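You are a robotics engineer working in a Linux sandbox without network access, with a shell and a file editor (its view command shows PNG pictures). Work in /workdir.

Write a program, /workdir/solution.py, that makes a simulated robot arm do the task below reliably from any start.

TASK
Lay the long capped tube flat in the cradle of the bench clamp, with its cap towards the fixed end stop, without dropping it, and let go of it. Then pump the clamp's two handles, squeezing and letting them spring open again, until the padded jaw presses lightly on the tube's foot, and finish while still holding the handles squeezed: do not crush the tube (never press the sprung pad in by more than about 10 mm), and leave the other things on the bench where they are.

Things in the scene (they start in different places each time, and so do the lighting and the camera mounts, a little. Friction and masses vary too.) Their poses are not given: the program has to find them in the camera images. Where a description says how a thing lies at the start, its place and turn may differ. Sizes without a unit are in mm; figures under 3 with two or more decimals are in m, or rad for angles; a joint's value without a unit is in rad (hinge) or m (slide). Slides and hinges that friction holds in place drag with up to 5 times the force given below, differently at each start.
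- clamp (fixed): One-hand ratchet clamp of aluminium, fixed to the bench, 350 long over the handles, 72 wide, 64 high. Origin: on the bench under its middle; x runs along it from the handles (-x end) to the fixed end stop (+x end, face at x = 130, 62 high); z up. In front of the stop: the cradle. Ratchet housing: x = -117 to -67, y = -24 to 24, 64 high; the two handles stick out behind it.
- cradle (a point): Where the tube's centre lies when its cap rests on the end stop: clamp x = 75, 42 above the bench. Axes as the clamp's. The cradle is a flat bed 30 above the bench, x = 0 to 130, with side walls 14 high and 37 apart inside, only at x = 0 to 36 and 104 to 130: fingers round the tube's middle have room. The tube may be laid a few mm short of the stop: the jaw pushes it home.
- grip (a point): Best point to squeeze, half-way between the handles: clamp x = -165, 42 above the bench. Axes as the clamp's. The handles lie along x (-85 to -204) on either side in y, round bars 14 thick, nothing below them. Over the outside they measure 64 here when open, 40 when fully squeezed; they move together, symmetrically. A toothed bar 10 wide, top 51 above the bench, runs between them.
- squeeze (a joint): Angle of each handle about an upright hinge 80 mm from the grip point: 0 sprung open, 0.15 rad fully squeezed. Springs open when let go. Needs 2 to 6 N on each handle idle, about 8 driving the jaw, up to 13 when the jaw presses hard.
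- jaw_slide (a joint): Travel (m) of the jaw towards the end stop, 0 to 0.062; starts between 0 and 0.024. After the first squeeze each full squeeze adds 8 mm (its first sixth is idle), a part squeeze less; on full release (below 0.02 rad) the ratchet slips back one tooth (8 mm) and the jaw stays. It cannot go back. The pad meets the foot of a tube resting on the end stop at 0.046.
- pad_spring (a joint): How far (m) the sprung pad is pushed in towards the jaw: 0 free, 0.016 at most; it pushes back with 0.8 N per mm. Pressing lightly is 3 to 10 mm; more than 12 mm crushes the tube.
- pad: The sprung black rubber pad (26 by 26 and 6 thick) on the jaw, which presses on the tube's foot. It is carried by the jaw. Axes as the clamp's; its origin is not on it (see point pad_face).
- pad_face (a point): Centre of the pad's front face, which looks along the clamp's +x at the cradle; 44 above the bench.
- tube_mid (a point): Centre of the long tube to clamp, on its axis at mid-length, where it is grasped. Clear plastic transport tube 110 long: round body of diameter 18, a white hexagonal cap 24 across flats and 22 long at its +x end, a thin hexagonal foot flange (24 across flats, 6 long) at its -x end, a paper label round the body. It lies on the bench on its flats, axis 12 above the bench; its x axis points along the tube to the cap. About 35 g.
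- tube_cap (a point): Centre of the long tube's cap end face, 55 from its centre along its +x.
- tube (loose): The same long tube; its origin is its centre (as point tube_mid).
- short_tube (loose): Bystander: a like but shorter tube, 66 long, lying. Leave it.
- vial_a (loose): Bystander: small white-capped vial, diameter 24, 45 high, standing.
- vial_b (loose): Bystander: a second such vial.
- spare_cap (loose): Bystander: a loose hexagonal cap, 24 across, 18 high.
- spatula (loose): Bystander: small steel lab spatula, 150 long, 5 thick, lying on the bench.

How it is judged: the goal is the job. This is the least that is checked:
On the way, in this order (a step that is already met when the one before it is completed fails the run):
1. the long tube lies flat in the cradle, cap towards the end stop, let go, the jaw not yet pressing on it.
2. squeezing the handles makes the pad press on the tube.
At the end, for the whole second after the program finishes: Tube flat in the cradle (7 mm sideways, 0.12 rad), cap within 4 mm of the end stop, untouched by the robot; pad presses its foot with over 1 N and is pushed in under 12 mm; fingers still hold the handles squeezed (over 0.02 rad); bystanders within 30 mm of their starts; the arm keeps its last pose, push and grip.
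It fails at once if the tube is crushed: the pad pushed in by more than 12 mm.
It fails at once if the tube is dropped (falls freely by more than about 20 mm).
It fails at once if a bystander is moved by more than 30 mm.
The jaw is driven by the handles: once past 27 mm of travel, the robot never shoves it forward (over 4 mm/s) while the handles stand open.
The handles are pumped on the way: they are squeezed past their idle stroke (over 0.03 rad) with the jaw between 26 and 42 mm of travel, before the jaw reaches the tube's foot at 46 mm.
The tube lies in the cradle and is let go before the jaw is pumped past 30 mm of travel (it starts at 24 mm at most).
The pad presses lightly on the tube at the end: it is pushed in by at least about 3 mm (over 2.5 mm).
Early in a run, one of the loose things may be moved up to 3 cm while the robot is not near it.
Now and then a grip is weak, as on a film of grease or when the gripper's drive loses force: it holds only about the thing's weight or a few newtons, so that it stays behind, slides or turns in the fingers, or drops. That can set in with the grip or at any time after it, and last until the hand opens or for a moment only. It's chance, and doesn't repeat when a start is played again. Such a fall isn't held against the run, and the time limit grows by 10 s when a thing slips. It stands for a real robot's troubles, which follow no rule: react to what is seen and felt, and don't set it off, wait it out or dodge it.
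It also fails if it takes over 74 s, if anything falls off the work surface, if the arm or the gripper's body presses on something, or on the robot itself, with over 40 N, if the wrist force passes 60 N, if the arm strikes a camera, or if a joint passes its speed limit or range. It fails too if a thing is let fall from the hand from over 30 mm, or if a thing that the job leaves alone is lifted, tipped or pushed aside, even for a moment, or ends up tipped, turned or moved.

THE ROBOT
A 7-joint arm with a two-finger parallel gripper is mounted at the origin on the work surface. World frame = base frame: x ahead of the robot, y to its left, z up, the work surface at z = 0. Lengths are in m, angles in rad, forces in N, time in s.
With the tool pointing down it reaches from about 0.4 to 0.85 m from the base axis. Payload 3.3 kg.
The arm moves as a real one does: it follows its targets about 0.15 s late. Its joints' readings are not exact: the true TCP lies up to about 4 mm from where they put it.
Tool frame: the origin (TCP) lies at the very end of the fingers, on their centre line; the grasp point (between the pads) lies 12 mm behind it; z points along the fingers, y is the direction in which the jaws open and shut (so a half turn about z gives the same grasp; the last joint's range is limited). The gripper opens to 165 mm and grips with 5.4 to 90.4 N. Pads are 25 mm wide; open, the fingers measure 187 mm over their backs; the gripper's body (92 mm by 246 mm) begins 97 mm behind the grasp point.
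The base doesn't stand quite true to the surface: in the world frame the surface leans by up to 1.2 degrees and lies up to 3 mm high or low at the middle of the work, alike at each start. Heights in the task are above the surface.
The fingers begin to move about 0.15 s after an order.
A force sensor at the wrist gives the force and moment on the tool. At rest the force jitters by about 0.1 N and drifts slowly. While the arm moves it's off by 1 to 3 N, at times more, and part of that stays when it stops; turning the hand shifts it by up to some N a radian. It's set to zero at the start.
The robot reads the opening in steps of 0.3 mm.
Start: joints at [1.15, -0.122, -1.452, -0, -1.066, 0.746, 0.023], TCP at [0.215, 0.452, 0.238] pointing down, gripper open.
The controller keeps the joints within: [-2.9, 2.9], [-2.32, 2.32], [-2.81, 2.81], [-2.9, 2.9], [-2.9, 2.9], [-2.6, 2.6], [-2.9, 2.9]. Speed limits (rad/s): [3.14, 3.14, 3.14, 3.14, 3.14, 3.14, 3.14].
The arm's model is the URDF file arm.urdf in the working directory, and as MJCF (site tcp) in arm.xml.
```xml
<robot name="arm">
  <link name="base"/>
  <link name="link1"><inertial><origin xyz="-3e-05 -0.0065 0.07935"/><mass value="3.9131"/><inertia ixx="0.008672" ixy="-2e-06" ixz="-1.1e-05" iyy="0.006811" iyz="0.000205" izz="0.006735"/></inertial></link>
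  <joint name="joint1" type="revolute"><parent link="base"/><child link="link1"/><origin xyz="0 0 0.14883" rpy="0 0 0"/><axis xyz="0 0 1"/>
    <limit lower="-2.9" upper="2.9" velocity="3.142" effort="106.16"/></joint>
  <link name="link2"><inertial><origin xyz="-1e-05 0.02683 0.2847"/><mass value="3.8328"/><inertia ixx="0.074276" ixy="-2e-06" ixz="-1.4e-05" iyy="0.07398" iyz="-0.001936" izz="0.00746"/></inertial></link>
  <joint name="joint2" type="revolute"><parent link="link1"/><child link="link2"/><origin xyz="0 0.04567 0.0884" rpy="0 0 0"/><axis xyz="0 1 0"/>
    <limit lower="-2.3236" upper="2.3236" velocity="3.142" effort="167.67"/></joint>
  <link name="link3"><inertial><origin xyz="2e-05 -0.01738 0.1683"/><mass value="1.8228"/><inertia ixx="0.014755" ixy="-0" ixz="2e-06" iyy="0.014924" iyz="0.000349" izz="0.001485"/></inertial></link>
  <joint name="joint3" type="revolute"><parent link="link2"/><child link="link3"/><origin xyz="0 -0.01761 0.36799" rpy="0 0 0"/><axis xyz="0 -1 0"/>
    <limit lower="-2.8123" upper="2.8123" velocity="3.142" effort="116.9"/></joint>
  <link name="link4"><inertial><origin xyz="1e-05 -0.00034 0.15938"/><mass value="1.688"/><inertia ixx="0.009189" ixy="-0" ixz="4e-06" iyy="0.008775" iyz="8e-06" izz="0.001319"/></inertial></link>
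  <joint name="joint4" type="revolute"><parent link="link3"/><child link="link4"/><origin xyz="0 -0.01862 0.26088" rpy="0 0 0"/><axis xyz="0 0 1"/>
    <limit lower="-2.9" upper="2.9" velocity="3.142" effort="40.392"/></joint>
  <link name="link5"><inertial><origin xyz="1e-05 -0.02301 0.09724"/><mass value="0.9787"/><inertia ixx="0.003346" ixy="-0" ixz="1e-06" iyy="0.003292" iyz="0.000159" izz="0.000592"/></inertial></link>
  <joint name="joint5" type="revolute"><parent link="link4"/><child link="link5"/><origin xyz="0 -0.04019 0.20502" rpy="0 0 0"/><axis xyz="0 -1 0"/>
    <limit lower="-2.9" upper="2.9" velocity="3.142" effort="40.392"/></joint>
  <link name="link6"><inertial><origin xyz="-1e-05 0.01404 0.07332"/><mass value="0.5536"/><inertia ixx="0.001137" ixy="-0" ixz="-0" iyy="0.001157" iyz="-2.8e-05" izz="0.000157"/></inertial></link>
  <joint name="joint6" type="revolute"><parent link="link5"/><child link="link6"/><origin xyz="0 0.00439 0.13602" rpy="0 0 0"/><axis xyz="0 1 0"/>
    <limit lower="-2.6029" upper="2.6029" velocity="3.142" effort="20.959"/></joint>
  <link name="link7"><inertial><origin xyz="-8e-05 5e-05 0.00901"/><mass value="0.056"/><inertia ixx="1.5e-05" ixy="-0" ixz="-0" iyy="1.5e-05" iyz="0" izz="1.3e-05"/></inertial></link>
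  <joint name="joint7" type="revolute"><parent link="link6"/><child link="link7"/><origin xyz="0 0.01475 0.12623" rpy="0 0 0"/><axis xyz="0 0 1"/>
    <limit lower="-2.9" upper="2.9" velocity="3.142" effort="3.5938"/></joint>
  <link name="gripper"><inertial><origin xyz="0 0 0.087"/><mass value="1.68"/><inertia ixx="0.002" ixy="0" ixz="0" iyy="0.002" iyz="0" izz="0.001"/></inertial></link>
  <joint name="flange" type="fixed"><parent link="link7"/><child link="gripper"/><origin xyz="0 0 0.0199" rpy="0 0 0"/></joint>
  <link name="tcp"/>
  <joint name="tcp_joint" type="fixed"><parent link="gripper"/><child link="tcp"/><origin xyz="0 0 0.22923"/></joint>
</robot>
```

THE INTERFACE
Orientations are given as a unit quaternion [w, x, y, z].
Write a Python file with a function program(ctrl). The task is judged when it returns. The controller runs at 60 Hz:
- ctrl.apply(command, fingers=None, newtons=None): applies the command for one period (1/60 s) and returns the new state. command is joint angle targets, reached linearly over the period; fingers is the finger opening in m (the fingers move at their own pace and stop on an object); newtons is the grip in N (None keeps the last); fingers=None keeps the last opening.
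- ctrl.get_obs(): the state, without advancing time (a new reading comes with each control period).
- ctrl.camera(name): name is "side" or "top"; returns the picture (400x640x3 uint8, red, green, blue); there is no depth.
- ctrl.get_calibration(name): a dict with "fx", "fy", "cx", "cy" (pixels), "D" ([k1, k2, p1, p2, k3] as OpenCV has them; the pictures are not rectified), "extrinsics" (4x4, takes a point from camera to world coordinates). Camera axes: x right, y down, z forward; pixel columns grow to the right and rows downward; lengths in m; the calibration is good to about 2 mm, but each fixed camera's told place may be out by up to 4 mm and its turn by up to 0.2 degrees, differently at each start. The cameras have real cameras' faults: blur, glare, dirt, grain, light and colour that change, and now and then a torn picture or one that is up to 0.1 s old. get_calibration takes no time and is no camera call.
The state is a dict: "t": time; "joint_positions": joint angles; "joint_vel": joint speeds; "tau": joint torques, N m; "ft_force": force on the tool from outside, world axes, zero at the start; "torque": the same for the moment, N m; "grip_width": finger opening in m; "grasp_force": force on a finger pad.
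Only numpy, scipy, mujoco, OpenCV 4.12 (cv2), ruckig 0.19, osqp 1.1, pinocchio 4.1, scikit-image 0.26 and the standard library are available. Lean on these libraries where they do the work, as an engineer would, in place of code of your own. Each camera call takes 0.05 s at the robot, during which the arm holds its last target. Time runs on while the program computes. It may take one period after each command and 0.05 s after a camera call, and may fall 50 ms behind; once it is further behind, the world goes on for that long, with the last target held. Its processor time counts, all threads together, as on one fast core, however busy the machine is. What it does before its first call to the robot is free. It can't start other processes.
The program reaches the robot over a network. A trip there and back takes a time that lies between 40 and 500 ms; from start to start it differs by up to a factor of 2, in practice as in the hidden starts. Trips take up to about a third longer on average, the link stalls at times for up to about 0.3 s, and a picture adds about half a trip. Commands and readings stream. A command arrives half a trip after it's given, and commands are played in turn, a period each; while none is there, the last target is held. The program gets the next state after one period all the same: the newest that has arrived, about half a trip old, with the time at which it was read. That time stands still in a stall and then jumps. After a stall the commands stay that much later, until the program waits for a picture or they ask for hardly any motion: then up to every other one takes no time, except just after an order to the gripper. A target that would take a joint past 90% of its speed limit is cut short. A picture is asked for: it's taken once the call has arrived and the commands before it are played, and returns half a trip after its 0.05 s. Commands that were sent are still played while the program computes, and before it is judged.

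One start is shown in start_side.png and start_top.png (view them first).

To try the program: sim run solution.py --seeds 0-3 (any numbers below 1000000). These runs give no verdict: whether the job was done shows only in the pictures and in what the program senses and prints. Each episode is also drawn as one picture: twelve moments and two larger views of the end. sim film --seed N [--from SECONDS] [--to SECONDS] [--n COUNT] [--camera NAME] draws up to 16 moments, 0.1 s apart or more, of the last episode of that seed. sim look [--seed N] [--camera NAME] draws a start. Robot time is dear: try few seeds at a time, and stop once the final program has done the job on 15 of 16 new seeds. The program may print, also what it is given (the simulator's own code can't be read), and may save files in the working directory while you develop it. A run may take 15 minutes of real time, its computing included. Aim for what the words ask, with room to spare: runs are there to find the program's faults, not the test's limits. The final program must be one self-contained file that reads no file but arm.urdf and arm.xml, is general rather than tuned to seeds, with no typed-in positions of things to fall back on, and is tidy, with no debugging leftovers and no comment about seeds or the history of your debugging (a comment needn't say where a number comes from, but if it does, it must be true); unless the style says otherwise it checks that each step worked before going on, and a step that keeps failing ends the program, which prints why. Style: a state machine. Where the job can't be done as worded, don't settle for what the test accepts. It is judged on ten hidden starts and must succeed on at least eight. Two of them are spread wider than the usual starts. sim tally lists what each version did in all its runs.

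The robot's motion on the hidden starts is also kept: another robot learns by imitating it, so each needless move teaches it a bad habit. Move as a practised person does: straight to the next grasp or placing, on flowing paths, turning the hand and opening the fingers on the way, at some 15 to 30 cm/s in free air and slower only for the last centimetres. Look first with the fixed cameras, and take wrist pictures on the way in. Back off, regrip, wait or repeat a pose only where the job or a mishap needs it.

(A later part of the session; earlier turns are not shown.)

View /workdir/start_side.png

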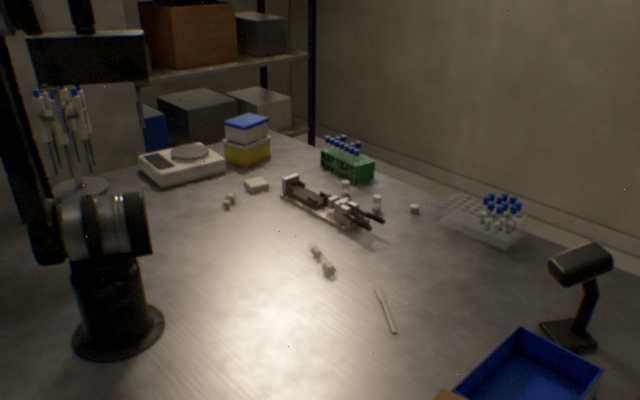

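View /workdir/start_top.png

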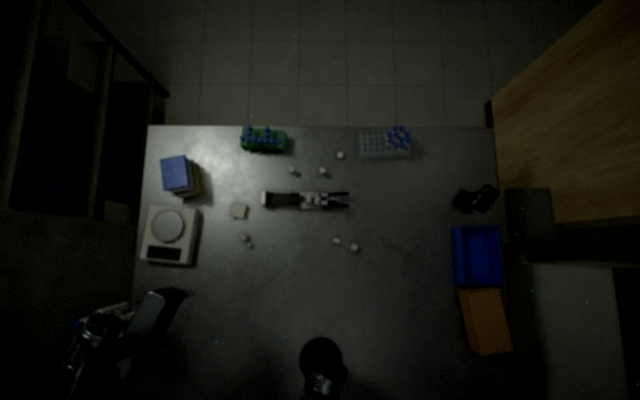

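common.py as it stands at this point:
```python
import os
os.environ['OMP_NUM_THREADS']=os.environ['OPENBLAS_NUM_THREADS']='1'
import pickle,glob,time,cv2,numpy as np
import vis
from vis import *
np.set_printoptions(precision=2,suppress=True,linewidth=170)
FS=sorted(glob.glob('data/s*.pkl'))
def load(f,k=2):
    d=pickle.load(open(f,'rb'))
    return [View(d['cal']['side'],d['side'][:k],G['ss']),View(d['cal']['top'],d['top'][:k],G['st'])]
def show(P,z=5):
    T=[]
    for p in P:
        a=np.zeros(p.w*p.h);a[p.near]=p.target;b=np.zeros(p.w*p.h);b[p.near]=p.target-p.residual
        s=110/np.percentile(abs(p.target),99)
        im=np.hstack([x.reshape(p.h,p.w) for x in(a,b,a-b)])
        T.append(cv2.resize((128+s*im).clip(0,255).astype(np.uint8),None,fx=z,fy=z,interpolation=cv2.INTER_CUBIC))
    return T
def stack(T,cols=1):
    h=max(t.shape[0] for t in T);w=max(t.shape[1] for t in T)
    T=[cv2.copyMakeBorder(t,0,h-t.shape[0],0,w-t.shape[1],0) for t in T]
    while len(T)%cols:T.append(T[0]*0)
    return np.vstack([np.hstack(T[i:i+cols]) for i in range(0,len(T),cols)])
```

```bash
cd /workdir; cat > solution.py <<'E'
"""Lay the long tube in the bench clamp, then pump the clamp until its pad presses lightly on the tube.

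Things are found by fitting drawn models to the two fixed cameras' pictures. The end stop, the middle
of the handles and the pad's pressure are then found by feel. `Job` is the state machine.
Lengths are in m, except that models and places on the clamp are written in mm.
"""
import copy
from collections import Counter, namedtuple
from enum import Enum, auto

import cv2
import mujoco
import numpy as np
from ruckig import InputParameter, Ruckig, Trajectory
from scipy.spatial.transform import Rotation

cv2.setNumThreads(1)

MM = 1e-3
DT = 1 / 60


class Failure(Exception):
    """The job cannot be finished."""


# ---------------------------------------------------------------- geometry

# The bench's plane in the base frame, measured by touch: height at x = 0.6, y = 0, and slopes.
BENCH_HEIGHT, BENCH_SLOPE = 0.0002, np.array([0.0143, -0.0093])
BENCH_TILT = Rotation.from_rotvec([BENCH_SLOPE[1], -BENCH_SLOPE[0], 0.0]).as_matrix()

TUBE_AXIS = 12 * MM       # height of a lying tube's axis
CAP_X, LABEL_X = 44 * MM, -32 * MM


def wrap(angle):
    return (angle + np.pi) % (2 * np.pi) - np.pi


def heading(yaw):
    return np.array([np.cos(yaw), np.sin(yaw)])


def above_bench(xy, height):
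    """World points at a height above the bench."""
    xy = np.asarray(xy, float)
    z = BENCH_HEIGHT + (xy - (0.6, 0.0)) @ BENCH_SLOPE + height
    return np.concatenate([xy, z[..., None]], axis=-1)


def bench_axes(yaw, pitch=0.0):
    cy, sy, cp, sp = np.cos(yaw), np.sin(yaw), np.cos(pitch), np.sin(pitch)
    return BENCH_TILT @ np.array([[cy * cp, -sy, cy * sp], [sy * cp, cy, sy * sp], [-sp, 0.0, cp]])


class Pose(namedtuple("Pose", "x y yaw height pitch jaw", defaults=(0.0, 0.0, 0.0))):
    """Where a thing is on the bench. Positive pitch lowers its +x end; `jaw` is the clamp's jaw travel."""

    @property
    def xy(self):
        return np.array([self.x, self.y])

    @property
    def axes(self):
        return bench_axes(self.yaw, self.pitch)

    @property
    def origin(self):
        return above_bench(self.xy, self.height)

    def to_world(self, points):
        return np.asarray(points) @ self.axes.T + self.origin

    def to_local(self, points):
        return (points - self.origin) @ self.axes

    def slid(self, distance):
        """This pose, moved along its own x axis."""
        x, y = self.xy + distance * np.cos(self.pitch) * heading(self.yaw)
        return self._replace(x=x, y=y, height=self.height - distance * np.sin(self.pitch))


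# ---------------------------------------------------------------- models of things

def box(x, y, z):
    ring = [(y[0], z[0]), (y[1], z[0]), (y[1], z[1]), (y[0], z[1])]
    return [np.array([(end, *corner) for corner in ring], float) for end in x]


def rod(a, b, radius, sides):
    turn = np.arange(sides) * 2 * np.pi / sides
    ring = radius * np.c_[0 * turn, np.cos(turn), np.sin(turn)]
    return [ring + a, ring + b]


class Model:
    """Prisms, as (two end rings in mm, part, painting layer, material or None), broken into quads.

    A quad's brightness is a free shade for its part plus, for its material, a free term linear in its
    normal, so that the model fits under any light.
    """

    def __init__(self, prisms):
        faces = []
        for (a, b), part, layer, material in prisms:
            n, centre = len(a), (a + b).mean(0) / 2
            quads = [[a[i], a[i - 1], b[i - 1], b[i]] for i in range(n)]
            quads += [ring[[i, i + 1, n - 2 - i, n - 1 - i]] for ring in (a, b) for i in range(n // 2 - 1)]
            for quad in np.array(quads):
                normal = np.cross(quad[2] - quad[0], quad[3] - quad[1])
                normal *= np.sign(normal @ (quad.mean(0) - centre)) / np.linalg.norm(normal)
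                shade = {part: 1.0}
                if material:
                    shade.update({f"{material} {axis}": value for axis, value in zip("xyz", normal)})
                faces.append((quad * MM, normal, centre * MM, layer, part in ("jaw", "pad"), shade))
        *columns, shades = zip(*faces)
        self.quads, self.normals, self.centres, self.layers, self.on_jaw = map(np.array, columns)
        names = sorted(set().union(*shades))
        self.shades = np.array([[shade.get(name, 0.0) for name in names] for shade in shades])

    def corners(self, pose):
        return pose.to_world(self.quads + np.outer(self.on_jaw, [pose.jaw, 0.0, 0.0])[:, None])


def clamp_model():
    prisms = [
        (box((-114, 145), (-35.5, 35.5), (0, 10)), "plate", 0, "plate"),
        (box((130, 144), (-29, 29), (10, 24)), "bed", 1, "bed"),
        (box((130, 144), (-26.5, 26.5), (24, 62)), "stop", 2, "stop"),
        (box((0, 130), (-26.5, 26.5), (10, 30)), "bed", 3, "bed"),
        (box((-32, -26), (-13, 13), (31, 57)), "pad", 4, None),
        (box((-61, -46.5), (-14.5, 14.5), (27.5, 61)), "jaw", 4, "jaw"),
        (box((-107, -67), (-24, 24), (10, 64)), "housing", 5, "housing"),
        (box((-168, -107), (-5, 5), (37, 51)), "bar", 6, None),
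        (box((-117, -88), (-5, 5), (63, 64)), "slot", 7, None),
    ]
    for s in (-1, 1):
        prisms += [
            (box((-109.5, -102.5), (21.5 * s, 28.5 * s), (10, 11)), "screw", 1, None),
            (box((0, 36), (18.5 * s, 26.5 * s), (30, 44)), "wall", 4, "bed"),
            (box((104, 130), (18.5 * s, 26.5 * s), (30, 44)), "wall", 4, "bed"),
            (rod((-107, 18 * s, 42), (-152, 25 * s, 42), 6, 6), "lever", 6, "handle"),
            (rod((-152, 25 * s, 42), (-201, 25 * s, 42), 7.3, 8), "handle", 6, "handle"),
            (box((-117, -88), (5 * s, 24 * s), (56, 64)), "cheek", 7, "housing"),
            (box((-88.5, -81.5), (12.5 * s, 19.5 * s), (64, 65)), "pivot", 8, None),
        ]
    return Model(prisms)


def tube_model(mirrored):
    """The long tube; on the steel bench its cap and label also have a mirror image."""
    prisms = [
        (rod((-55, 0, 0), (-49, 0, 0), 13.9, 6), "foot", 1, None),
        (rod((-18, 0, 0), (33, 0, 0), 9, 6), "body", 1, None),
        (rod((-45, 0, 0), (-18, 0, 0), 9.6, 10), "label", 2, "white"),
        (rod((33, 0, 0), (55, 0, 0), 13.9, 6), "cap", 2, "white"),
    ]
    if mirrored:
        prisms += [(rod((-45, 0, -24), (-18, 0, -24), 9.6, 6), "mirror", 0, None),
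                   (rod((33, 0, -24), (55, 0, -24), 13.9, 6), "mirror", 0, None)]
    return Model(prisms)


def hand_model():
    """The gripper shut on the tube, about the TCP, with z up."""
    return Model([(box((-13, 13), (9, 20), (0, 110)), "finger", 0, None),
                  (box((-13, 13), (-20, -9), (0, 110)), "finger", 0, None),
                  (box((-46, 46), (-123, 123), (109, 220)), "body", 0, None)])


CLAMP, TUBE_ON_BENCH, TUBE, HAND = clamp_model(), tube_model(True), tube_model(False), hand_model()


# ---------------------------------------------------------------- fitting models to pictures

LENS_BLUR = 1.15     # pixels
DETAIL_BLUR = 3.0    # pixels; anything smoother is lighting and is left out
SUBPIXELS = 4


def blur(image, sigma):
    return cv2.GaussianBlur(image, (0, 0), sigma) if sigma else image


class View:
    """A camera's averaged pictures. `shift` corrects its calibration, in pixels."""

    def __init__(self, calibration, pictures, shift):
        self.calibration, self.shift = calibration, shift
        extrinsics = np.asarray(calibration["extrinsics"])
        self.axes, self.eye = extrinsics[:3, :3], extrinsics[:3, 3]
        self.grey = np.mean([cv2.cvtColor(p, cv2.COLOR_RGB2GRAY) for p in pictures], axis=0, dtype=np.float32)
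        self.burnt = (self.grey > 249).astype(np.float32)
        self.valid = np.ones_like(self.grey)

    def project(self, points):
        c = self.calibration
        ray = (points - self.eye) @ self.axes
        flat = ray[..., :2] / ray[..., 2:]
        r2 = (flat ** 2).sum(-1, keepdims=True)
        k1, k2, _, _, k3 = c["D"]
        return flat * (1 + r2 * (k1 + r2 * (k2 + r2 * k3))) * (c["fx"], c["fy"]) + (c["cx"], c["cy"]) + self.shift

    def pixel_size(self, point):
        return np.linalg.norm(point - self.eye) / self.calibration["fx"]

    def sample(self, image, points):
        pixels = self.project(points).astype(np.float32)
        return cv2.remap(image, pixels, None, cv2.INTER_LINEAR, borderMode=cv2.BORDER_REPLICATE)

    def detail(self):
        smooth = blur(self.grey * self.valid, DETAIL_BLUR) / (blur(self.valid, DETAIL_BLUR) + 1e-6)
        return (self.grey - smooth) * self.valid

    def without(self, model, pose):
        """This view with a thing's pixels left out."""
        free = np.ones_like(self.valid)
        for quad in self.project(model.corners(pose)):
            cv2.fillConvexPoly(free, quad.round().astype(np.int32), 0.0)
        view = copy.copy(self)
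        view.valid = self.valid * cv2.erode(free, np.ones((3, 3)))
        return view

    def minus(self, earlier):
        """What has changed since an earlier view, allowing for changes of the light."""
        ratio = (blur(self.grey, 1.0) + 4) / (blur(earlier.grey, 1.0) + 4)
        ratio = cv2.medianBlur((80 * ratio).clip(0, 255).astype(np.uint8), 31).astype(np.float32) / 80
        view = copy.copy(self)
        view.grey = self.grey + 4 - blur(ratio, 3.0) * (earlier.grey + 4)
        return view


class Patch:
    """The part of a view round a model, and how well the model explains it."""

    def __init__(self, view, model, pose, margin=7):
        self.view, self.model = view, model
        pixels = view.project(model.corners(pose)).reshape(-1, 2)
        limit = np.array(view.grey.shape[::-1])
        self.low = np.clip(pixels.min(0) - margin, 0, limit - 8).astype(int)
        high = np.clip(pixels.max(0) + margin + 1, self.low + 8, limit).astype(int)
        self.size = high - self.low
        self.crop = np.s_[self.low[1]:high[1], self.low[0]:high[0]]
        self.valid = view.valid[self.crop]
        self.support = blur(self.valid, DETAIL_BLUR) + 1e-6
        outline = (self.paint(pose, 0.0)[::SUBPIXELS, ::SUBPIXELS] > 0).astype(np.uint8)
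        outline = cv2.dilate(outline, cv2.getStructuringElement(cv2.MORPH_ELLIPSE, (2 * margin - 3,) * 2))
        self.used = outline * self.valid > 0
        self.soften = 0.0
        self.weight = np.ones(self.used.sum())

    def paint(self, pose, shift):
        """A fine picture of quad numbers, counted from 1."""
        model = self.model
        eye = pose.to_local(self.view.eye)
        pixels = self.view.project(model.corners(pose)) + shift - self.low
        pixels = np.round(((pixels + 0.5) * SUBPIXELS - 0.5) * 16).astype(np.int32)
        facing = ((eye - model.quads[:, 0]) * model.normals).sum(1) > 0
        order = np.lexsort((-np.linalg.norm(model.centres - eye, axis=1), model.layers))
        image = np.zeros(self.size[::-1] * SUBPIXELS, np.uint8)
        for i in order[facing[order]]:
            cv2.fillConvexPoly(image, pixels[i], int(i) + 1, cv2.LINE_8, 4)
        return image

    def detail(self, image):
        return blur((image - blur(image * self.valid, DETAIL_BLUR) / self.support) * self.valid, self.soften)[self.used]

    def draw(self, painting, brightness):
        table = np.zeros(256, np.float32)
        table[1:len(brightness) + 1] = brightness
        return blur(cv2.resize(cv2.LUT(painting, table), self.size.tolist(), interpolation=cv2.INTER_AREA), LENS_BLUR)

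    def shade(self, pose, shift):
        """Choose the model's shades by reweighted least squares."""
        self.painting = self.paint(pose, shift)
        self.target = self.detail(self.view.grey[self.crop])
        self.basis = np.stack([self.detail(self.draw(self.painting, s)) for s in self.model.shades.T], 1).astype(float)
        weighted = self.basis.T * self.weight
        self.solver = np.linalg.solve(weighted @ self.basis + 0.02 * np.eye(len(weighted)), weighted)
        shades = self.solver @ self.target
        self.brightness = self.model.shades @ shades
        self.residual = self.target - self.basis @ shades
        self.noise = 1.25 * np.abs(self.residual).sum() / max(len(self.residual), 1) + 0.4
        self.weight = 1 / (1 + (self.residual / (4 * self.noise)) ** 2)

    def slopes(self, pose, shift, names):
        """Change of the drawn model with the named pose values and with the view's shift."""
        images = []
        for name in names:
            step = 0.002 / (np.ptp(self.model.quads[..., 0]) / 2 if name in ("yaw", "pitch") else 1)
            ahead, behind = (self.draw(self.paint(pose._replace(**{name: getattr(pose, name) + d}), shift),
                                       self.brightness) for d in (step, -step))
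            images.append((ahead - behind) / np.float32(2 * step))
        images += [-g for g in np.gradient(self.draw(self.painting, self.brightness))[::-1]]
        slopes = np.stack([self.detail(image) for image in images], 1).astype(float)
        return slopes - self.basis @ (self.solver @ slopes)

    def gain(self, where=slice(None)):
        """Logarithm of the factor by which the model reduces the picture's detail."""
        floor = 0.3 * len(self.target[where]) + 1
        return np.log((np.abs(self.target[where]).sum() + floor) / (np.abs(self.residual[where]).sum() + floor))


Fit = namedtuple("Fit", "pose shifts patches")


def fit(views, model, start, spread, slack, softening):
    """Gauss-Newton fit of the pose values named in `spread`, which says how far each may be from `start`.

    Each view may also be out by about `slack` m. There is one round for each blur in `softening`.
    """
    names, n = list(spread), len(spread)
    patches = [Patch(view, model, start) for view in views]
    prior = np.r_[list(spread.values()), np.repeat([slack / v.pixel_size(start.origin) for v in views], 2)] ** -2.0
    change, pose = np.zeros(len(prior)), start
    for soften in softening:
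        hessian, gradient = np.diag(prior), -prior * change
        for k, patch in enumerate(patches):
            index = np.r_[:n, n + 2 * k, n + 2 * k + 1]
            patch.soften = soften
            patch.shade(pose, change[index[n:]])
            slopes = patch.slopes(pose, change[index[n:]], names)
            weighted = slopes.T * patch.weight / (6 * patch.noise ** 2)    # neighbouring pixels err alike
            hessian[np.ix_(index, index)] += weighted @ slopes
            gradient[index] += weighted @ patch.residual
        change += np.linalg.solve(hessian, gradient)
        pose = start._replace(**{name: getattr(start, name) + d for name, d in zip(names, change)})
    shifts = change[n:].reshape(-1, 2)
    for patch, shift in zip(patches, shifts):
        patch.soften = 0.0
        patch.shade(pose, shift)
    return Fit(pose, shifts, patches)


# ---------------------------------------------------------------- finding things

CELL = 4 * MM
GRID = np.stack(np.meshgrid(np.arange(0.24, 0.96, CELL), np.arange(-0.48, 0.48, CELL), indexing="ij"), -1)
REACHABLE = np.abs(np.linalg.norm(GRID, axis=-1) - 0.6) < 0.26

FLAT = {"x": 0.02, "y": 0.02, "yaw": 0.3}
ANYHOW = {**FLAT, "height": 0.01, "pitch": 0.3}
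ROUGH, FINE = (2.0, 1.5, 1.0), (1.0, 0.5, 0.0, 0.0, 0.0)

Sighting = namedtuple("Sighting", "score pose shifts")


def clamp_templates():
    """For each yaw, a filter that answers to the clamp's black bed and handles."""
    r = np.arange(-55, 56) * CELL / MM
    templates = []
    for yaw in np.radians(np.arange(0, 360, 5)):
        x = r[:, None] * np.cos(yaw) + r * np.sin(yaw)
        y = np.abs(r * np.cos(yaw) - r[:, None] * np.sin(yaw))
        dark = ((x > -10) & (x < 130) & (y < 25)) + 1.5 * ((x > -204) & (x < -120) & (np.abs(y - 25) < 7))
        templates.append((yaw, (blur(dark, 5) - blur(dark, 1)).astype(np.float32)))
    return templates


CLAMP_TEMPLATES = clamp_templates()


def find_clamp(views):
    contrast = 0
    for view in views:
        plan = view.sample(np.log(blur(view.grey, 0.7) + 8), above_bench(GRID, 38 * MM))
        plan = blur(plan, 1) - blur(plan, 8)
        contrast = contrast + np.tanh(plan / (2 * plan.std() + 1e-6))
    guesses = []
    for yaw, template in CLAMP_TEMPLATES:
        _, score, _, (column, row) = cv2.minMaxLoc(cv2.filter2D(contrast, -1, template))
        guesses.append((score, Pose(*GRID[row, column], yaw, jaw=12 * MM)))
    rough = fit(views, CLAMP, max(guesses)[1], FLAT, 3 * MM, ROUGH)

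    def explained(jaw):
        for patch, shift in zip(rough.patches, rough.shifts):
            patch.shade(rough.pose._replace(jaw=jaw), shift)
        return sum(patch.gain() for patch in rough.patches)

    start = rough.pose._replace(jaw=max(np.arange(2, 24, 5) * MM, key=explained))
    best = fit(views, CLAMP, start, {**FLAT, "yaw": 0.1, "jaw": 0.005}, 3 * MM, (1.5, *FINE, 0.0, 0.0))
    return Sighting(sum(patch.gain() for patch in best.patches), best.pose, best.shifts)


def lumpiness(view, point):
    """For each pixel, the share of the detail round it that a cap-sized lump, lit from any side, explains."""
    radius = 11 * MM / view.pixel_size(point)
    u, v = np.meshgrid(*[np.arange(-14, 15) / radius] * 2)

    def disc(down, size=1.0):
        return np.clip((size - np.hypot(u, v - down)) * radius + 0.5, 0, 1)

    lump, window = disc(0.0), disc(0.2, 2.2)
    shapes = [blur(s, LENS_BLUR) for s in (lump, lump * v, lump * u, disc(1.0) * (1 - lump))]
    basis = np.linalg.qr(np.stack([((s - blur(s, DETAIL_BLUR)) * window).ravel() for s in shapes], 1))[0]
    detail = view.detail()
    plain, *shaded = (cv2.filter2D(detail, -1, b.reshape(u.shape)) ** 2 for b in basis.T)
    return (plain + 0.6 * sum(shaded)) / (cv2.filter2D(detail ** 2, -1, window) + window.sum())


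def pooled(scores, burnt):
    """Sum of the views' scores, in which the others stand in for a view that glare has burnt out."""
    trust = 1 - 0.8 * np.minimum(1, 2 * np.array(burnt))
    return (trust * scores).sum(0) * len(trust) / np.maximum(trust.sum(0), 0.6 * len(trust))


def guess_tubes(views, region, heights, count):
    """Pairs of lumps as far apart as the tube's cap and label; which of them is the cap is left open."""
    middle = above_bench(GRID[region > 0].mean(0), heights[0])
    images = [(view, lumpiness(view, middle), blur(view.burnt, 4.0)) for view in views]
    trials, scores = [], []
    for height in heights:
        points = above_bench(GRID, height)
        lumps = pooled([v.sample(image, points) for v, image, _ in images],
                       [v.sample(burnt, points) for v, _, burnt in images]).astype(np.float32)
        for yaw in np.radians(np.arange(0, 180, 5)):
            rows, columns = heading(yaw) * (CAP_X - LABEL_X) / 2 / CELL
            a, b = (cv2.warpAffine(lumps, np.array([[1, 0, s * columns], [0, 1, s * rows]]), lumps.shape[::-1])
                    for s in (-1, 1))
            trials.append((yaw, height))
            scores.append(a * b)
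    best, which = np.max(scores, axis=0) * region, np.argmax(scores, axis=0)
    guesses = []
    for _ in range(count):
        row, column = np.unravel_index(best.argmax(), best.shape)
        guesses.append(Pose(*GRID[row, column], *trials[which[row, column]]).slid(-(CAP_X + LABEL_X) / 2))
        cv2.circle(best, (int(column), int(row)), 3, 0, -1)
    return guesses


def end_for_end(pose):
    """The tube's pose with its cap and label swapped."""
    return pose.slid(CAP_X + LABEL_X)._replace(yaw=pose.yaw + np.pi, pitch=-pose.pitch)


def fit_tube(views, model, start, spread, softening, slack=1.5 * MM):
    """Fit the tube. It scores well only if both of its ends explain the pictures."""
    pose, shifts, patches = fit(views, model, start, spread, slack, softening)
    scores = []
    for patch in patches:
        cap, label = patch.view.project(pose.to_world([[CAP_X, 0, 0], [LABEL_X, 0, 0]]))
        cap_end = (np.argwhere(patch.used)[:, ::-1] + patch.low - (cap + label) / 2) @ (cap - label) > 0
        scores.append(np.dot(sorted([patch.gain(cap_end), patch.gain(~cap_end)]), [0.75, 0.25]))
    burnt = [patch.view.burnt[patch.crop].mean() for patch in patches]
    return Sighting(pooled(scores, burnt) / len(views), pose, shifts)


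def find_tube(views, region, heights=(TUBE_AXIS,), count=8):
    """The best sighting of the tube. `region` weighs each cell of the grid; 0 rules it out."""
    model, spread = (TUBE_ON_BENCH, FLAT) if heights == (TUBE_AXIS,) else (TUBE, ANYHOW)

    def sight(start, softening):
        found = fit_tube(views, model, start, spread, softening)
        cell = np.round((found.pose.xy - GRID[0, 0]) / CELL).astype(int).clip(0, np.array(region.shape) - 1)
        return found._replace(score=found.score * region[tuple(cell)])

    rough = [sight(start, ROUGH) for guess in guess_tubes(views, region, heights, count)
             for start in (guess, end_for_end(guess))]
    rough.sort(key=score_of, reverse=True)
    best = max((sight(found.pose, FINE) for found in rough[:3]), key=score_of)
    turned = end_for_end(best.pose)
    return max([best] + [sight(start, FINE) for start in (turned, turned.slid(4 * MM), turned.slid(-4 * MM), best.pose)],
               key=score_of)


def score_of(sighting):
    return sighting.score


def likeness(before, now, pose):
    """Correlation of two views of one camera where the tube lay."""
    patch = Patch(before, TUBE, pose, margin=4)
    a, b = (blur(view.detail(), 1.0)[patch.crop][patch.used] for view in (before, now))
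    return a @ b / (np.linalg.norm(a) * np.linalg.norm(b) + 1e-6)


# ---------------------------------------------------------------- the arm

FREE_SPEED, NEAR_SPEED, SLOW_SPEED, TOUCH_SPEED = 0.30, 0.18, 0.05, 0.016
TURN_SPEED = 1.7
JOINT_STEP = 2.6 * DT


def progress(distance, speed):
    """Share of a jerk-limited straight move that is done after each period."""
    if distance < 1e-5:
        return np.ones(1)
    move, trajectory = InputParameter(1), Trajectory(1)
    move.target_position = [distance]
    move.max_velocity, move.max_acceleration, move.max_jerk = [speed], [0.8], [4.0]
    Ruckig(1).calculate(move, trajectory)
    times = np.minimum(np.arange(DT, trajectory.duration + DT, DT), trajectory.duration)
    return np.array([trajectory.at_time(t)[0][0] for t in times]) / distance


class Arm:
    """Moves the hand, which points straight at the bench. A hand pose is [x, y, z, yaw] of the TCP."""

    def __init__(self, ctrl):
        self.model = mujoco.MjModel.from_xml_path("arm.xml")
        self.data = mujoco.MjData(self.model)
        self.ctrl = ctrl
        self.state = ctrl.get_obs()
        self.joints = np.array(self.state["joint_positions"], float)
        position, axes = self.forward(self.joints)
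        yaw = self.joints[0] - self.joints[6] + np.pi    # not wrapped: it keeps track of the last joint
        self.target = np.r_[position, yaw + wrap(np.arctan2(axes[1, 0], axes[0, 0]) - yaw)]
        self.orders = {}

    @property
    def time(self):
        return self.state["t"]

    @property
    def width(self):
        return self.state["grip_width"]

    @property
    def grip(self):
        return self.state["grasp_force"]

    @property
    def force(self):
        return np.array(self.state["ft_force"])

    @property
    def position(self):
        return self.forward(self.state["joint_positions"])[0]

    def forward(self, joints):
        self.data.qpos[:] = joints
        mujoco.mj_kinematics(self.model, self.data)
        return self.data.site_xpos[0].copy(), self.data.site_xmat[0].reshape(3, 3).copy()

    def inverse(self, pose):
        wanted = bench_axes(pose[3]) * (1, -1, -1)
        joints, jacobian = self.joints.copy(), np.zeros((6, 7))
        for _ in range(2):
            position, axes = self.forward(joints)
            mujoco.mj_comPos(self.model, self.data)
            mujoco.mj_jacSite(self.model, self.data, jacobian[:3], jacobian[3:], 0)
            error = np.r_[pose[:3] - position, Rotation.from_matrix(wanted @ axes.T).as_rotvec()]
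            joints += jacobian.T @ np.linalg.solve(jacobian @ jacobian.T + 1e-4 * np.eye(6), error)
        return joints.clip(self.model.jnt_range[:, 0] + 0.03, self.model.jnt_range[:, 1] - 0.03)

    def fingers(self, opening, newtons=None):
        """Give the gripper an order with the next command."""
        self.orders = {"fingers": float(opening), "newtons": newtons}

    def step(self, pose=None):
        if pose is not None:
            self.target = np.array(pose, float)
            self.joints = self.joints + (self.inverse(self.target) - self.joints).clip(-JOINT_STEP, JOINT_STEP)
        self.state = self.ctrl.apply(self.joints, **self.orders)
        self.orders = {}

    def wait(self, done, seconds):
        """Hold still until `done()`, and say whether that came in time."""
        for _ in range(round(seconds / DT)):
            if done():
                return True
            self.step()
        return done()

    def settle(self, tolerance=1.5 * MM):
        return self.wait(lambda: np.linalg.norm(self.position - self.target[:3]) < tolerance, 0.8)

    def path(self, legs):
        """Poses along straight legs, given as (goal, speed), each starting before the last has ended."""
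        at, ramps, end, previous = self.target, [], 0, 0
        for goal, speed in legs:
            change = goal - at
            ramp = progress(max(np.linalg.norm(change[:3]), abs(change[3]) * speed / TURN_SPEED), speed)
            begin = end - min(round(0.4 / DT), previous * 3 // 5, len(ramp) * 3 // 5)
            ramps.append((begin, ramp, change))
            at, end, previous = goal, begin + len(ramp), len(ramp)
        return self.target + sum(np.outer(np.pad(ramp, (begin, end - begin - len(ramp)), constant_values=(0, 1)), change)
                                 for begin, ramp, change in ramps)

    def move(self, *legs, until=lambda: False):
        """Follow the legs. Returns False if `until()` cut the move short."""
        for pose in self.path(legs):
            self.step(pose)
            if until():
                self.brake(pose)
                return False
        return True

    def brake(self, pose):
        self.target = pose

    def relax(self):
        """Take the target back to where the hand is, so that it stops pushing."""
        self.move((np.r_[self.position, self.target[3]], FREE_SPEED))


class Touch:
    """The smoothed force on the hand, in given axes, counted from the moment this is made."""

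    def __init__(self, arm, axes):
        self.arm, self.axes = arm, axes
        self.zero, self.force = arm.force, np.zeros(3)

    def feel(self):
        self.force += 0.4 * ((self.arm.force - self.zero) @ self.axes - self.force)
        return self.force

    def give(self, ignore):
        """One period's sideways yield to the force along y, beyond `ignore` N."""
        excess = self.force[1] - np.clip(self.force[1], -ignore, ignore)
        return np.r_[self.axes[:, 1], 0.0] * np.clip(0.9 * MM * excess, -0.012, 0.012) * DT


# ---------------------------------------------------------------- feeling the pad through the handles

JAW_PER_WIDTH = 0.41       # jaw travel for each unit that the fingers close, while they drive it
GRIP_PER_PRESS = 380.0     # N on a finger for each m that the pad is pushed in
DRIVING_WIDTH = 56 * MM    # in a whole stroke the jaw is moving at any opening below this
PRESS_WANTED, PRESS_ENOUGH = 6.5 * MM, 4.3 * MM


class PadGauge:
    """Tells how far the pad is pushed in from the grip that a stroke needs beyond that of a free stroke."""

    def __init__(self):
        self.line = None       # grip against opening while the jaw runs free
        self.shut = None       # opening at which the handles meet their stop

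    def driving(self, samples):
        widths, grips = np.array(samples).T
        keep = (widths < DRIVING_WIDTH) & (widths > self.shut + 1.5 * MM)
        return widths[keep], grips[keep]

    def learn(self, samples):
        self.line = np.polyfit(*self.driving(samples), 1)

    def pressed(self, samples, width):
        """The push that the pad has, or will have, at an opening."""
        if self.line is None:
            return 0.0
        widths, grips = (np.array(samples).T if samples else (np.zeros(0),) * 2)
        closing = (widths > self.shut + 1.5 * MM) & (widths < np.minimum.accumulate(np.r_[1.0, widths])[:-1])
        widths, grips = widths[closing][-5:], grips[closing][-5:]
        if len(widths) < 5:
            return 0.0
        felt = (grips - np.polyval(self.line, widths)) / GRIP_PER_PRESS
        if np.median(felt) < 1.0 * MM:
            return 0.0
        return np.median(felt + JAW_PER_WIDTH * (widths - max(width, self.shut)))


# ---------------------------------------------------------------- the job

TIME_LIMIT = 72.0
TRIES = 4

HOVER = 88                 # mm; TCP height at which a held tube clears everything on the bench
TIP_BELOW_AXIS = 8.5 * MM  # how far the fingertips reach below the held tube's axis
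TUBE_OPENING, TUBE_GRIP = 42 * MM, 14.0
LAY_X, HOME_X, CRADLE_Z = 65, 75, 42
HANDLES_X, HANDLES_Z = -165, 32
HANDLES_OPENING, RELEASED, SQUEEZED, HANDLES_GRIP = 79 * MM, 68 * MM, 37 * MM, 36.0
PUMP_SPEED, LAST_SPEED = 0.040, 0.012


class State(Enum):
    SURVEY = auto()
    APPROACH = auto()
    GRASP = auto()
    CARRY = auto()
    LAY = auto()
    TAKE_HANDLES = auto()
    SQUEEZE = auto()
    RELEASE_HANDLES = auto()
    CONFIRM = auto()
    PUT_BACK = auto()
    LOOK_NEARBY = auto()
    SEARCH = auto()
    DONE = auto()


class Job:
    """The state machine: each state is a method that does its step, checks it and returns the next state."""

    def __init__(self, ctrl):
        self.ctrl, self.arm = ctrl, Arm(ctrl)
        self.shifts = {"side": np.zeros(2), "top": np.zeros(2)}
        self.setbacks = Counter()
        self.clamp = self.tube = None
        self.first_views = None    # the scene with an empty cradle
        self.tube_view = None      # the side view in which the tube was last found, until that is checked
        self.side_shift = None     # the side view's shift at the tube
        self.spot = None           # hand pose at which the tube was last taken from the bench
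        self.lay_yaw = None
        self.slide = self.tilt = 0.0
        self.gauge, self.strokes, self.pressed = PadGauge(), 0, 0.0
        self.handle_touch = None

    def run(self):
        state = State.SURVEY
        while state is not State.DONE:
            if self.arm.time > TIME_LIMIT + 10 * bool(self.setbacks["the tube slipped from the fingers"]):
                raise Failure(f"out of time before {state.name}")
            state = getattr(self, state.name.lower())()

    def setback(self, reason, state):
        """Note that a step failed and go on to `state`, unless it keeps failing."""
        self.setbacks[reason] += 1
        if self.setbacks[reason] >= TRIES:
            raise Failure(f"{reason}, {TRIES} times")
        print(f"{self.arm.time:.1f} s: {reason}")
        return state

    # ---- helpers

    def look(self, names=("side", "top"), shots=1):
        pictures = [[self.ctrl.camera(name) for name in names] for _ in range(shots)]
        return [View(self.ctrl.get_calibration(name), [row[k] for row in pictures], self.shifts[name])
                for k, name in enumerate(names)]

    def at_clamp(self, x, z):
        return np.r_[self.clamp.to_world(np.array([x, 0, z]) * MM), self.lay_yaw]

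    def raised(self, pose, height=HOVER):
        return np.r_[above_bench(pose[:2], height * MM), pose[3]]

    def clamp_region(self, margin):
        x, y, _ = np.moveaxis(self.clamp.to_local(above_bench(GRID, 0.0)), -1, 0) / MM
        return (x > -204 - margin) & (x < 146 + margin) & (np.abs(y) < 36 + margin)

    def bench_region(self):
        """Where the tube may lie. Bystanders behind the clamp can mimic it, so it must show more clearly there."""
        y, base = self.clamp.to_local(above_bench(GRID, 0.0))[..., 1], self.clamp.to_local(np.zeros(3))[1]
        return np.where(y * base > 0, 1.0, 0.6) * (REACHABLE & ~self.clamp_region(8))

    def find_on_bench(self, views):
        return find_tube([view.without(CLAMP, self.clamp) for view in views], self.bench_region())

    def changes(self, views):
        return [view.minus(first) for view, first in zip(views, self.first_views)]

    def adopt(self, found, views):
        self.tube, self.tube_view = found.pose, views[0]
        self.side_shift = views[0].shift + found.shifts[0]

    def grasp_pose(self):
        """The hand's pose on the tube. Of the two ways round, takes the one that turns the wrist least."""
        turn = wrap(self.clamp.yaw - self.tube.yaw)
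        bearings = [np.arctan2(thing.y, thing.x) for thing in (self.tube, self.clamp)]

        def cost(way):
            yaw, turn = way
            last_joint = np.array(bearings) + np.pi - (yaw, yaw + turn)
            return abs(yaw - self.arm.target[3]) + abs(turn) + 100 * np.any(np.abs(last_joint) > 2.55)

        yaw, turn = min(((wrap(self.tube.yaw) + k * np.pi, t) for k in range(-2, 4)
                         for t in (turn, turn - np.copysign(2 * np.pi, turn))), key=cost)
        self.lay_yaw = yaw + turn
        return np.r_[above_bench(self.tube.xy, max(self.tube.height, TUBE_AXIS) - TIP_BELOW_AXIS), yaw]

    def hand_empty(self):
        return self.arm.width < 10 * MM

    def open_fingers(self):
        self.arm.fingers(TUBE_OPENING, TUBE_GRIP)
        self.arm.step()
        if not self.arm.wait(lambda: self.arm.width > 26 * MM, 1.5):
            raise Failure("the fingers do not open")

    def rise(self):
        self.arm.move((self.raised(self.arm.target), NEAR_SPEED))

    def tube_in_hand(self):
        """How far the tube has slid and tilted in the fingers, as far as the side camera can tell."""
        x, y, z, _ = self.arm.target
        hand = Pose(x, y, self.clamp.yaw, z - above_bench((x, y), 0.0)[2])
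        held = hand._replace(height=hand.height + TIP_BELOW_AXIS)
        views = [view.without(HAND, hand) for view in self.changes(self.look(("side",)))]

        def sight(slide, pitch):
            start = held._replace(pitch=pitch).slid(slide)
            found = fit(views, TUBE, start, {"pitch": 0.1}, 3 * MM, ROUGH)
            return found.patches[0].gain(), slide, found.pose.pitch

        straight = sight(0.0, 0.0)
        if straight[0] > 0.4 and abs(straight[2]) < 0.12:
            return 0.0, 0.0
        best = max(sight(slide * MM, pitch) for slide in (-28, -14, 0, 14, 28) for pitch in np.linspace(-1.5, 1.5, 11))
        return best[1:] if best[0] > max(0.35, straight[0] + 0.15) else (0.0, 0.0)

    def tube_in_cradle(self):
        """The tube's place along the clamp in mm, if it is seen flat in the cradle with its cap to the stop."""
        views = self.changes(self.look())
        home = self.clamp._replace(height=CRADLE_Z * MM).slid((HOME_X - 3) * MM)
        right, wrong = (fit_tube(views, TUBE, start, ANYHOW, FINE, 0.5 * MM) for start in (home, end_for_end(home)))
        x, y, z = self.clamp.to_local(right.pose.origin) / MM
        flat = abs(right.pose.pitch) < 0.13 and abs(wrap(right.pose.yaw - self.clamp.yaw)) < 0.13
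        placed = 58 < x < 82 and abs(y) < 8 and abs(z - CRADLE_Z) < 8
        return x if flat and placed and right.score > max(0.2, wrong.score - 0.05) else None

    # ---- states

    def survey(self):
        views = self.look(shots=2)
        clamp = find_clamp(views)
        if clamp.score < 0.6:
            return self.setback("the clamp is not to be seen", State.SURVEY)
        for name, view, shift in zip(self.shifts, views, clamp.shifts):
            self.shifts[name] = view.shift = view.shift + shift
        self.clamp, self.first_views = clamp.pose, views
        tube = self.find_on_bench(views)
        if tube.score < 0.25:
            return self.setback("the tube is not to be seen", State.SURVEY)
        self.adopt(tube, views)
        return State.APPROACH

    def approach(self):
        self.arm.fingers(TUBE_OPENING, TUBE_GRIP)
        self.arm.move((self.raised(self.grasp_pose()), FREE_SPEED))
        return State.GRASP if self.setbacks["the tube is not where it was"] else State.LOOK_NEARBY

    def look_nearby(self):
        """From above the tube's last known place, check with the side camera that it still lies there."""
        view, = self.look(("side",))
        view.shift = self.side_shift
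        if likeness(self.tube_view, view, self.tube) > 0.85:
            return State.GRASP
        near = np.linalg.norm(GRID - self.tube.xy, axis=-1) < 50 * MM
        found = find_tube([view.without(CLAMP, self.clamp)], 1.0 * (near & REACHABLE), count=4)
        if found.score < 0.4 or abs(wrap(found.pose.yaw - self.tube.yaw)) > np.pi / 2:
            return self.setback("the tube is not where it was", State.SEARCH)
        if np.linalg.norm(found.pose.xy - self.tube.xy) > 4 * MM or abs(wrap(found.pose.yaw - self.tube.yaw)) > 0.1:
            print(f"{self.arm.time:.1f} s: the tube has moved")
            self.adopt(found, [view])
        return State.GRASP

    def search(self):
        """Swing the hand aside and look for the tube with both cameras, on the bench and on the clamp."""
        arm = self.arm
        bearing = np.arctan2(self.tube.y, self.tube.x)
        bearing = min(bearing, np.arctan2(self.clamp.y, self.clamp.x) - 0.25) - 0.4
        aside = self.raised(np.r_[0.45 * heading(bearing), 0.0, arm.target[3]], 160)
        aside[3] += bearing - np.arctan2(arm.target[1], arm.target[0])
        arm.fingers(TUBE_OPENING, TUBE_GRIP)
        arm.move((self.raised(arm.target), NEAR_SPEED), (aside, FREE_SPEED))
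        views = self.look(shots=2)
        on_clamp = find_tube(self.changes(views), 1.0 * self.clamp_region(25), (28 * MM, 42 * MM, 56 * MM), 4)
        found = max(self.find_on_bench(views), on_clamp, key=score_of)
        if found.score < 0.25:
            return self.setback("the tube is not to be seen", State.SEARCH)
        self.adopt(found, views)
        arm.move((self.raised(self.grasp_pose()), FREE_SPEED))
        return State.GRASP

    def grasp(self):
        arm, goal = self.arm, self.grasp_pose()
        on_bench = self.tube.height == TUBE_AXIS
        arm.settle(10 * MM)
        touch = Touch(arm, BENCH_TILT)
        if not arm.move((self.raised(goal), NEAR_SPEED),
                        (self.raised(goal, 22 if on_bench else 70), NEAR_SPEED),
                        (goal, SLOW_SPEED if on_bench else TOUCH_SPEED), until=lambda: touch.feel()[2] > 8):
            arm.relax()
            if arm.target[2] > goal[2] + TIP_BELOW_AXIS - 2 * MM:
                return self.setback("the fingers met something on the way down", State.SEARCH)
        arm.settle()
        arm.fingers(0.0, TUBE_GRIP)
        arm.wait(lambda: self.hand_empty() or (arm.width < 30 * MM and arm.grip > 0.8 * TUBE_GRIP), 1.0)
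        if not 15 * MM < arm.width < 22 * MM:
            self.open_fingers()
            return self.setback("the fingers missed the tube's body", State.SEARCH)
        if arm.grip < 0.5 * TUBE_GRIP:
            self.open_fingers()
            return self.setback("the grip is weak", State.REGRIP)
        if on_bench:
            self.spot = goal
        return State.CARRY

    def carry(self):
        arm = self.arm
        if not arm.move((self.raised(arm.target), NEAR_SPEED), (self.at_clamp(LAY_X, HOVER), FREE_SPEED),
                        until=self.hand_empty):
            return self.dropped()
        arm.settle(4 * MM)
        self.slide, self.tilt = self.tube_in_hand()
        arm.step()
        if self.hand_empty():
            return self.dropped()
        if abs(self.tilt) > 0.3 or abs(self.slide) > 20 * MM:
            return self.setback("the tube has turned or slid in the fingers", State.PUT_BACK)
        return State.LAY

    def dropped(self):
        self.arm.fingers(TUBE_OPENING, TUBE_GRIP)
        near = self.tube.height == TUBE_AXIS and np.linalg.norm(self.arm.position[:2] - self.tube.xy) < 40 * MM
        return self.setback("the tube slipped from the fingers", State.APPROACH if near else State.SEARCH)

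    def put_back(self):
        """Lay the tube on the bench again, trailing its low end so that it comes to lie flat."""
        arm = self.arm
        trail = np.r_[heading(self.spot[3] + self.clamp.yaw - self.lay_yaw) * 40 * MM * np.sin(self.tilt), 0.0, 0.0]
        arm.move((self.raised(arm.target, HOVER + 30), NEAR_SPEED), (self.raised(self.spot + trail), FREE_SPEED))
        touch = Touch(arm, BENCH_TILT)
        arm.move((self.raised(self.spot + trail, 60), NEAR_SPEED), (self.spot + (0, 0, 2 * MM, 0), SLOW_SPEED),
                 until=lambda: touch.feel()[2] > 15)
        self.open_fingers()
        return State.SEARCH

    def lay(self):
        """Lower the tube between the walls, slide its cap up to the end stop, and let go."""
        arm, x = self.arm, LAY_X - self.slide / MM
        z = CRADLE_Z - TIP_BELOW_AXIS / MM + 1.8
        touch, give = Touch(arm, self.clamp.axes), np.zeros(4)

        def follow(legs, until):
            start = give.copy()
            for pose in arm.path([(goal + start, speed) for goal, speed in legs]):
                give[:] += touch.give(3.0)
                arm.step(pose + give - start)
                if until(touch.feel()) or self.hand_empty():
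                    return False
            return True

        follow([(self.at_clamp(x, 50), NEAR_SPEED), (self.at_clamp(x, z), SLOW_SPEED)], lambda force: force[2] > 15)
        follow([(self.at_clamp(x + 2, z), TOUCH_SPEED)], lambda force: force[2] > 15)
        if touch.force[2] > 15:
            arm.relax()
            if self.clamp.to_local(arm.position)[2] / MM > z + 9:
                return self.setback("the tube does not go into the cradle", State.PUT_BACK)
        else:
            start = touch.force[0]
            follow([(self.at_clamp(min(x + 20, 87), z), TOUCH_SPEED)], lambda force: force[0] < start - 2.5)
        arm.fingers(TUBE_OPENING, TUBE_GRIP)
        arm.relax()
        self.open_fingers()
        return State.TAKE_HANDLES

    def take_handles(self):
        arm = self.arm
        poses = arm.path([(self.raised(arm.target, 78), NEAR_SPEED), (self.at_clamp(HANDLES_X, 78), FREE_SPEED),
                          (self.at_clamp(HANDLES_X, 50), NEAR_SPEED), (self.at_clamp(HANDLES_X, HANDLES_Z), SLOW_SPEED)])
        touch = None
        for pose in poses:
            if touch is None and self.clamp.to_local(pose[:3])[0] < 0:
                arm.fingers(HANDLES_OPENING, HANDLES_GRIP)
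                touch = Touch(arm, self.clamp.axes)
            arm.step(pose)
            if touch and touch.feel()[2] > 12:
                arm.relax()
                return self.setback("the fingers met something at the handles", State.TAKE_HANDLES)
        if self.tube_in_cradle() is None and self.tube_in_cradle() is None:
            return self.setback("the tube does not lie rightly in the cradle", State.SEARCH)
        arm.settle()
        self.handle_touch = Touch(arm, self.clamp.axes)
        return State.SQUEEZE

    def squeeze(self):
        """One stroke, cut short if the pad comes to press as wanted. The hand centres itself on the handles."""
        arm, gauge, touch = self.arm, self.gauge, self.handle_touch
        speed = LAST_SPEED if self.pressed else PUMP_SPEED
        order, samples, least, still = min(arm.width, 72 * MM), [], np.inf, 0
        enough = False
        while still < 0.4 / DT and arm.width < least + 3 * MM:
            enough = enough or gauge.pressed(samples, order) >= PRESS_WANTED
            if not enough:
                order = max(order - (speed if order < 61 * MM else PUMP_SPEED) * DT, SQUEEZED)
                arm.fingers(order, HANDLES_GRIP)
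            then = arm.time
            touch.feel()
            arm.step(arm.target + touch.give(1.0))
            if arm.time > then:
                samples.append((arm.width, arm.grip))
                still = still + 1 if arm.width >= least and (enough or order == SQUEEZED) else 0
                least = min(least, arm.width)
            if arm.width < 45 * MM and arm.grip > 0.95 * HANDLES_GRIP:
                break
        whole = least < 45 * MM and arm.grip > 0.8 * HANDLES_GRIP
        if least < 33 * MM:
            raise Failure("the fingers missed the handles")
        if whole:
            self.strokes += 1
            if self.strokes <= 2:    # the pad cannot reach the tube in two strokes
                gauge.shut = least
                gauge.learn(samples) if self.strokes == 2 else None
        self.pressed = gauge.pressed(samples, least)
        if self.pressed >= PRESS_ENOUGH:
            return State.CONFIRM
        if not whole:
            return self.setback("the handles did not close", State.RELEASE_HANDLES)
        if self.strokes >= 8:
            raise Failure("the pad does not reach the tube")
        return State.RELEASE_HANDLES

    def release_handles(self):
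        self.arm.fingers(RELEASED, HANDLES_GRIP)
        self.arm.step()
        if not self.arm.wait(lambda: self.arm.width > 64 * MM, 1.5):
            raise Failure("the fingers do not open")
        return State.SQUEEZE

    def confirm(self):
        x = self.tube_in_cradle() or self.tube_in_cradle()
        if x is None:
            raise Failure("the tube has left the cradle under the pad")
        print(f"done: {self.strokes} strokes, pad pushed in {self.pressed / MM:.1f} mm, "
              f"cap {HOME_X - x:.1f} mm from the stop")
        return State.DONE


def program(ctrl):
    try:
        Job(ctrl).run()
    except Failure as reason:
        print(f"stopped: {reason}")
E
cat > common.py <<'E'
import os
os.environ['OMP_NUM_THREADS']=os.environ['OPENBLAS_NUM_THREADS']='1'
import pickle,glob,time,cv2,numpy as np,sys
import solution as S
from solution import *
from multiprocessing import Pool
np.set_printoptions(precision=2,suppress=True,linewidth=190)
FS=sorted(glob.glob('data/s*.pkl'))
def load(f,sl=slice(0,2)):
    d=pickle.load(open(f,'rb'))
    return [View(d['cal'][n],d[n][sl],np.zeros(2)) for n in('side','top')]
def show(P,z=5):
    T=[]
    for p in P:
        a=np.zeros(p.used.shape);a[p.used]=p.target;b=a*0;b[p.used]=p.target-p.residual
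        s=110/np.percentile(abs(p.target),99)
        T.append(cv2.resize((128+s*np.hstack([a,b,a-b])).clip(0,255).astype(np.uint8),None,fx=z,fy=z,interpolation=cv2.INTER_CUBIC))
    return T
def stack(T,cols=1):
    h=max(t.shape[0] for t in T);w=max(t.shape[1] for t in T)
    T=[cv2.copyMakeBorder(t,0,h-t.shape[0],0,w-t.shape[1],0) for t in T]
    while len(T)%cols:T.append(T[0]*0)
    return np.vstack([np.hstack(T[i:i+cols]) for i in range(0,len(T),cols)])
def pp(p):return np.array(p)*[1e3,1e3,57.3,1e3,57.3,1e3]
E
cat > t4.py <<'E'
from common import *
def job(f):
    o=[]
    for sl in(slice(0,2),slice(2,3)):
        V=load(f,sl);t=time.time();c=find_clamp(V);t1=time.time()
        for v,s in zip(V,c.shifts):v.shift=s
        J=Job.__new__(Job);J.clamp=c.pose;b=J.find_on_bench(V);t2=time.time();o.append((c,b,V,t1-t,t2-t1))
    c,b,V,t1,t2=o[0];W=[v.without(CLAMP,c.pose) for v in V]
    fl=max(fit_tube(W,TUBE_ON_BENCH,end_for_end(b.pose).slid(d),FLAT,FINE).score for d in(-.004,0,.004))
    ot=find_tube(W,J.bench_region()*(np.linalg.norm(GRID-b.pose.xy,axis=-1)>.04))
    d=lambda a,b:np.r_[(a.xy-b.xy)*1e3,wrap(a.yaw-b.yaw)*57.3].round(1)
    P=fit(W,TUBE_ON_BENCH,b.pose,FLAT,.0015,FINE).patches
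    return '%s C %.2f %s rep %s sh %s | T %.2f fl %.2f ot %.2f %s rep %s sh %s %.2f %.2f'%(f[-7:-4],c.score,pp(c.pose)[[0,1,2,5]].round(1),d(c.pose,o[1][0].pose),c.shifts.ravel().round(1),b.score,fl,ot.score,pp(b.pose)[:3].round(),d(b.pose,o[1][1].pose),b.shifts.ravel().round(1),t1,t2),show(P,3)
fs=sys.argv[1:] or FS
with Pool(4) as p:R=p.map(job,fs)
for r in R:print(r[0])
cv2.imwrite('v.png',stack(sum([r[1] for r in R],[]),4))
E
python t4.py
```

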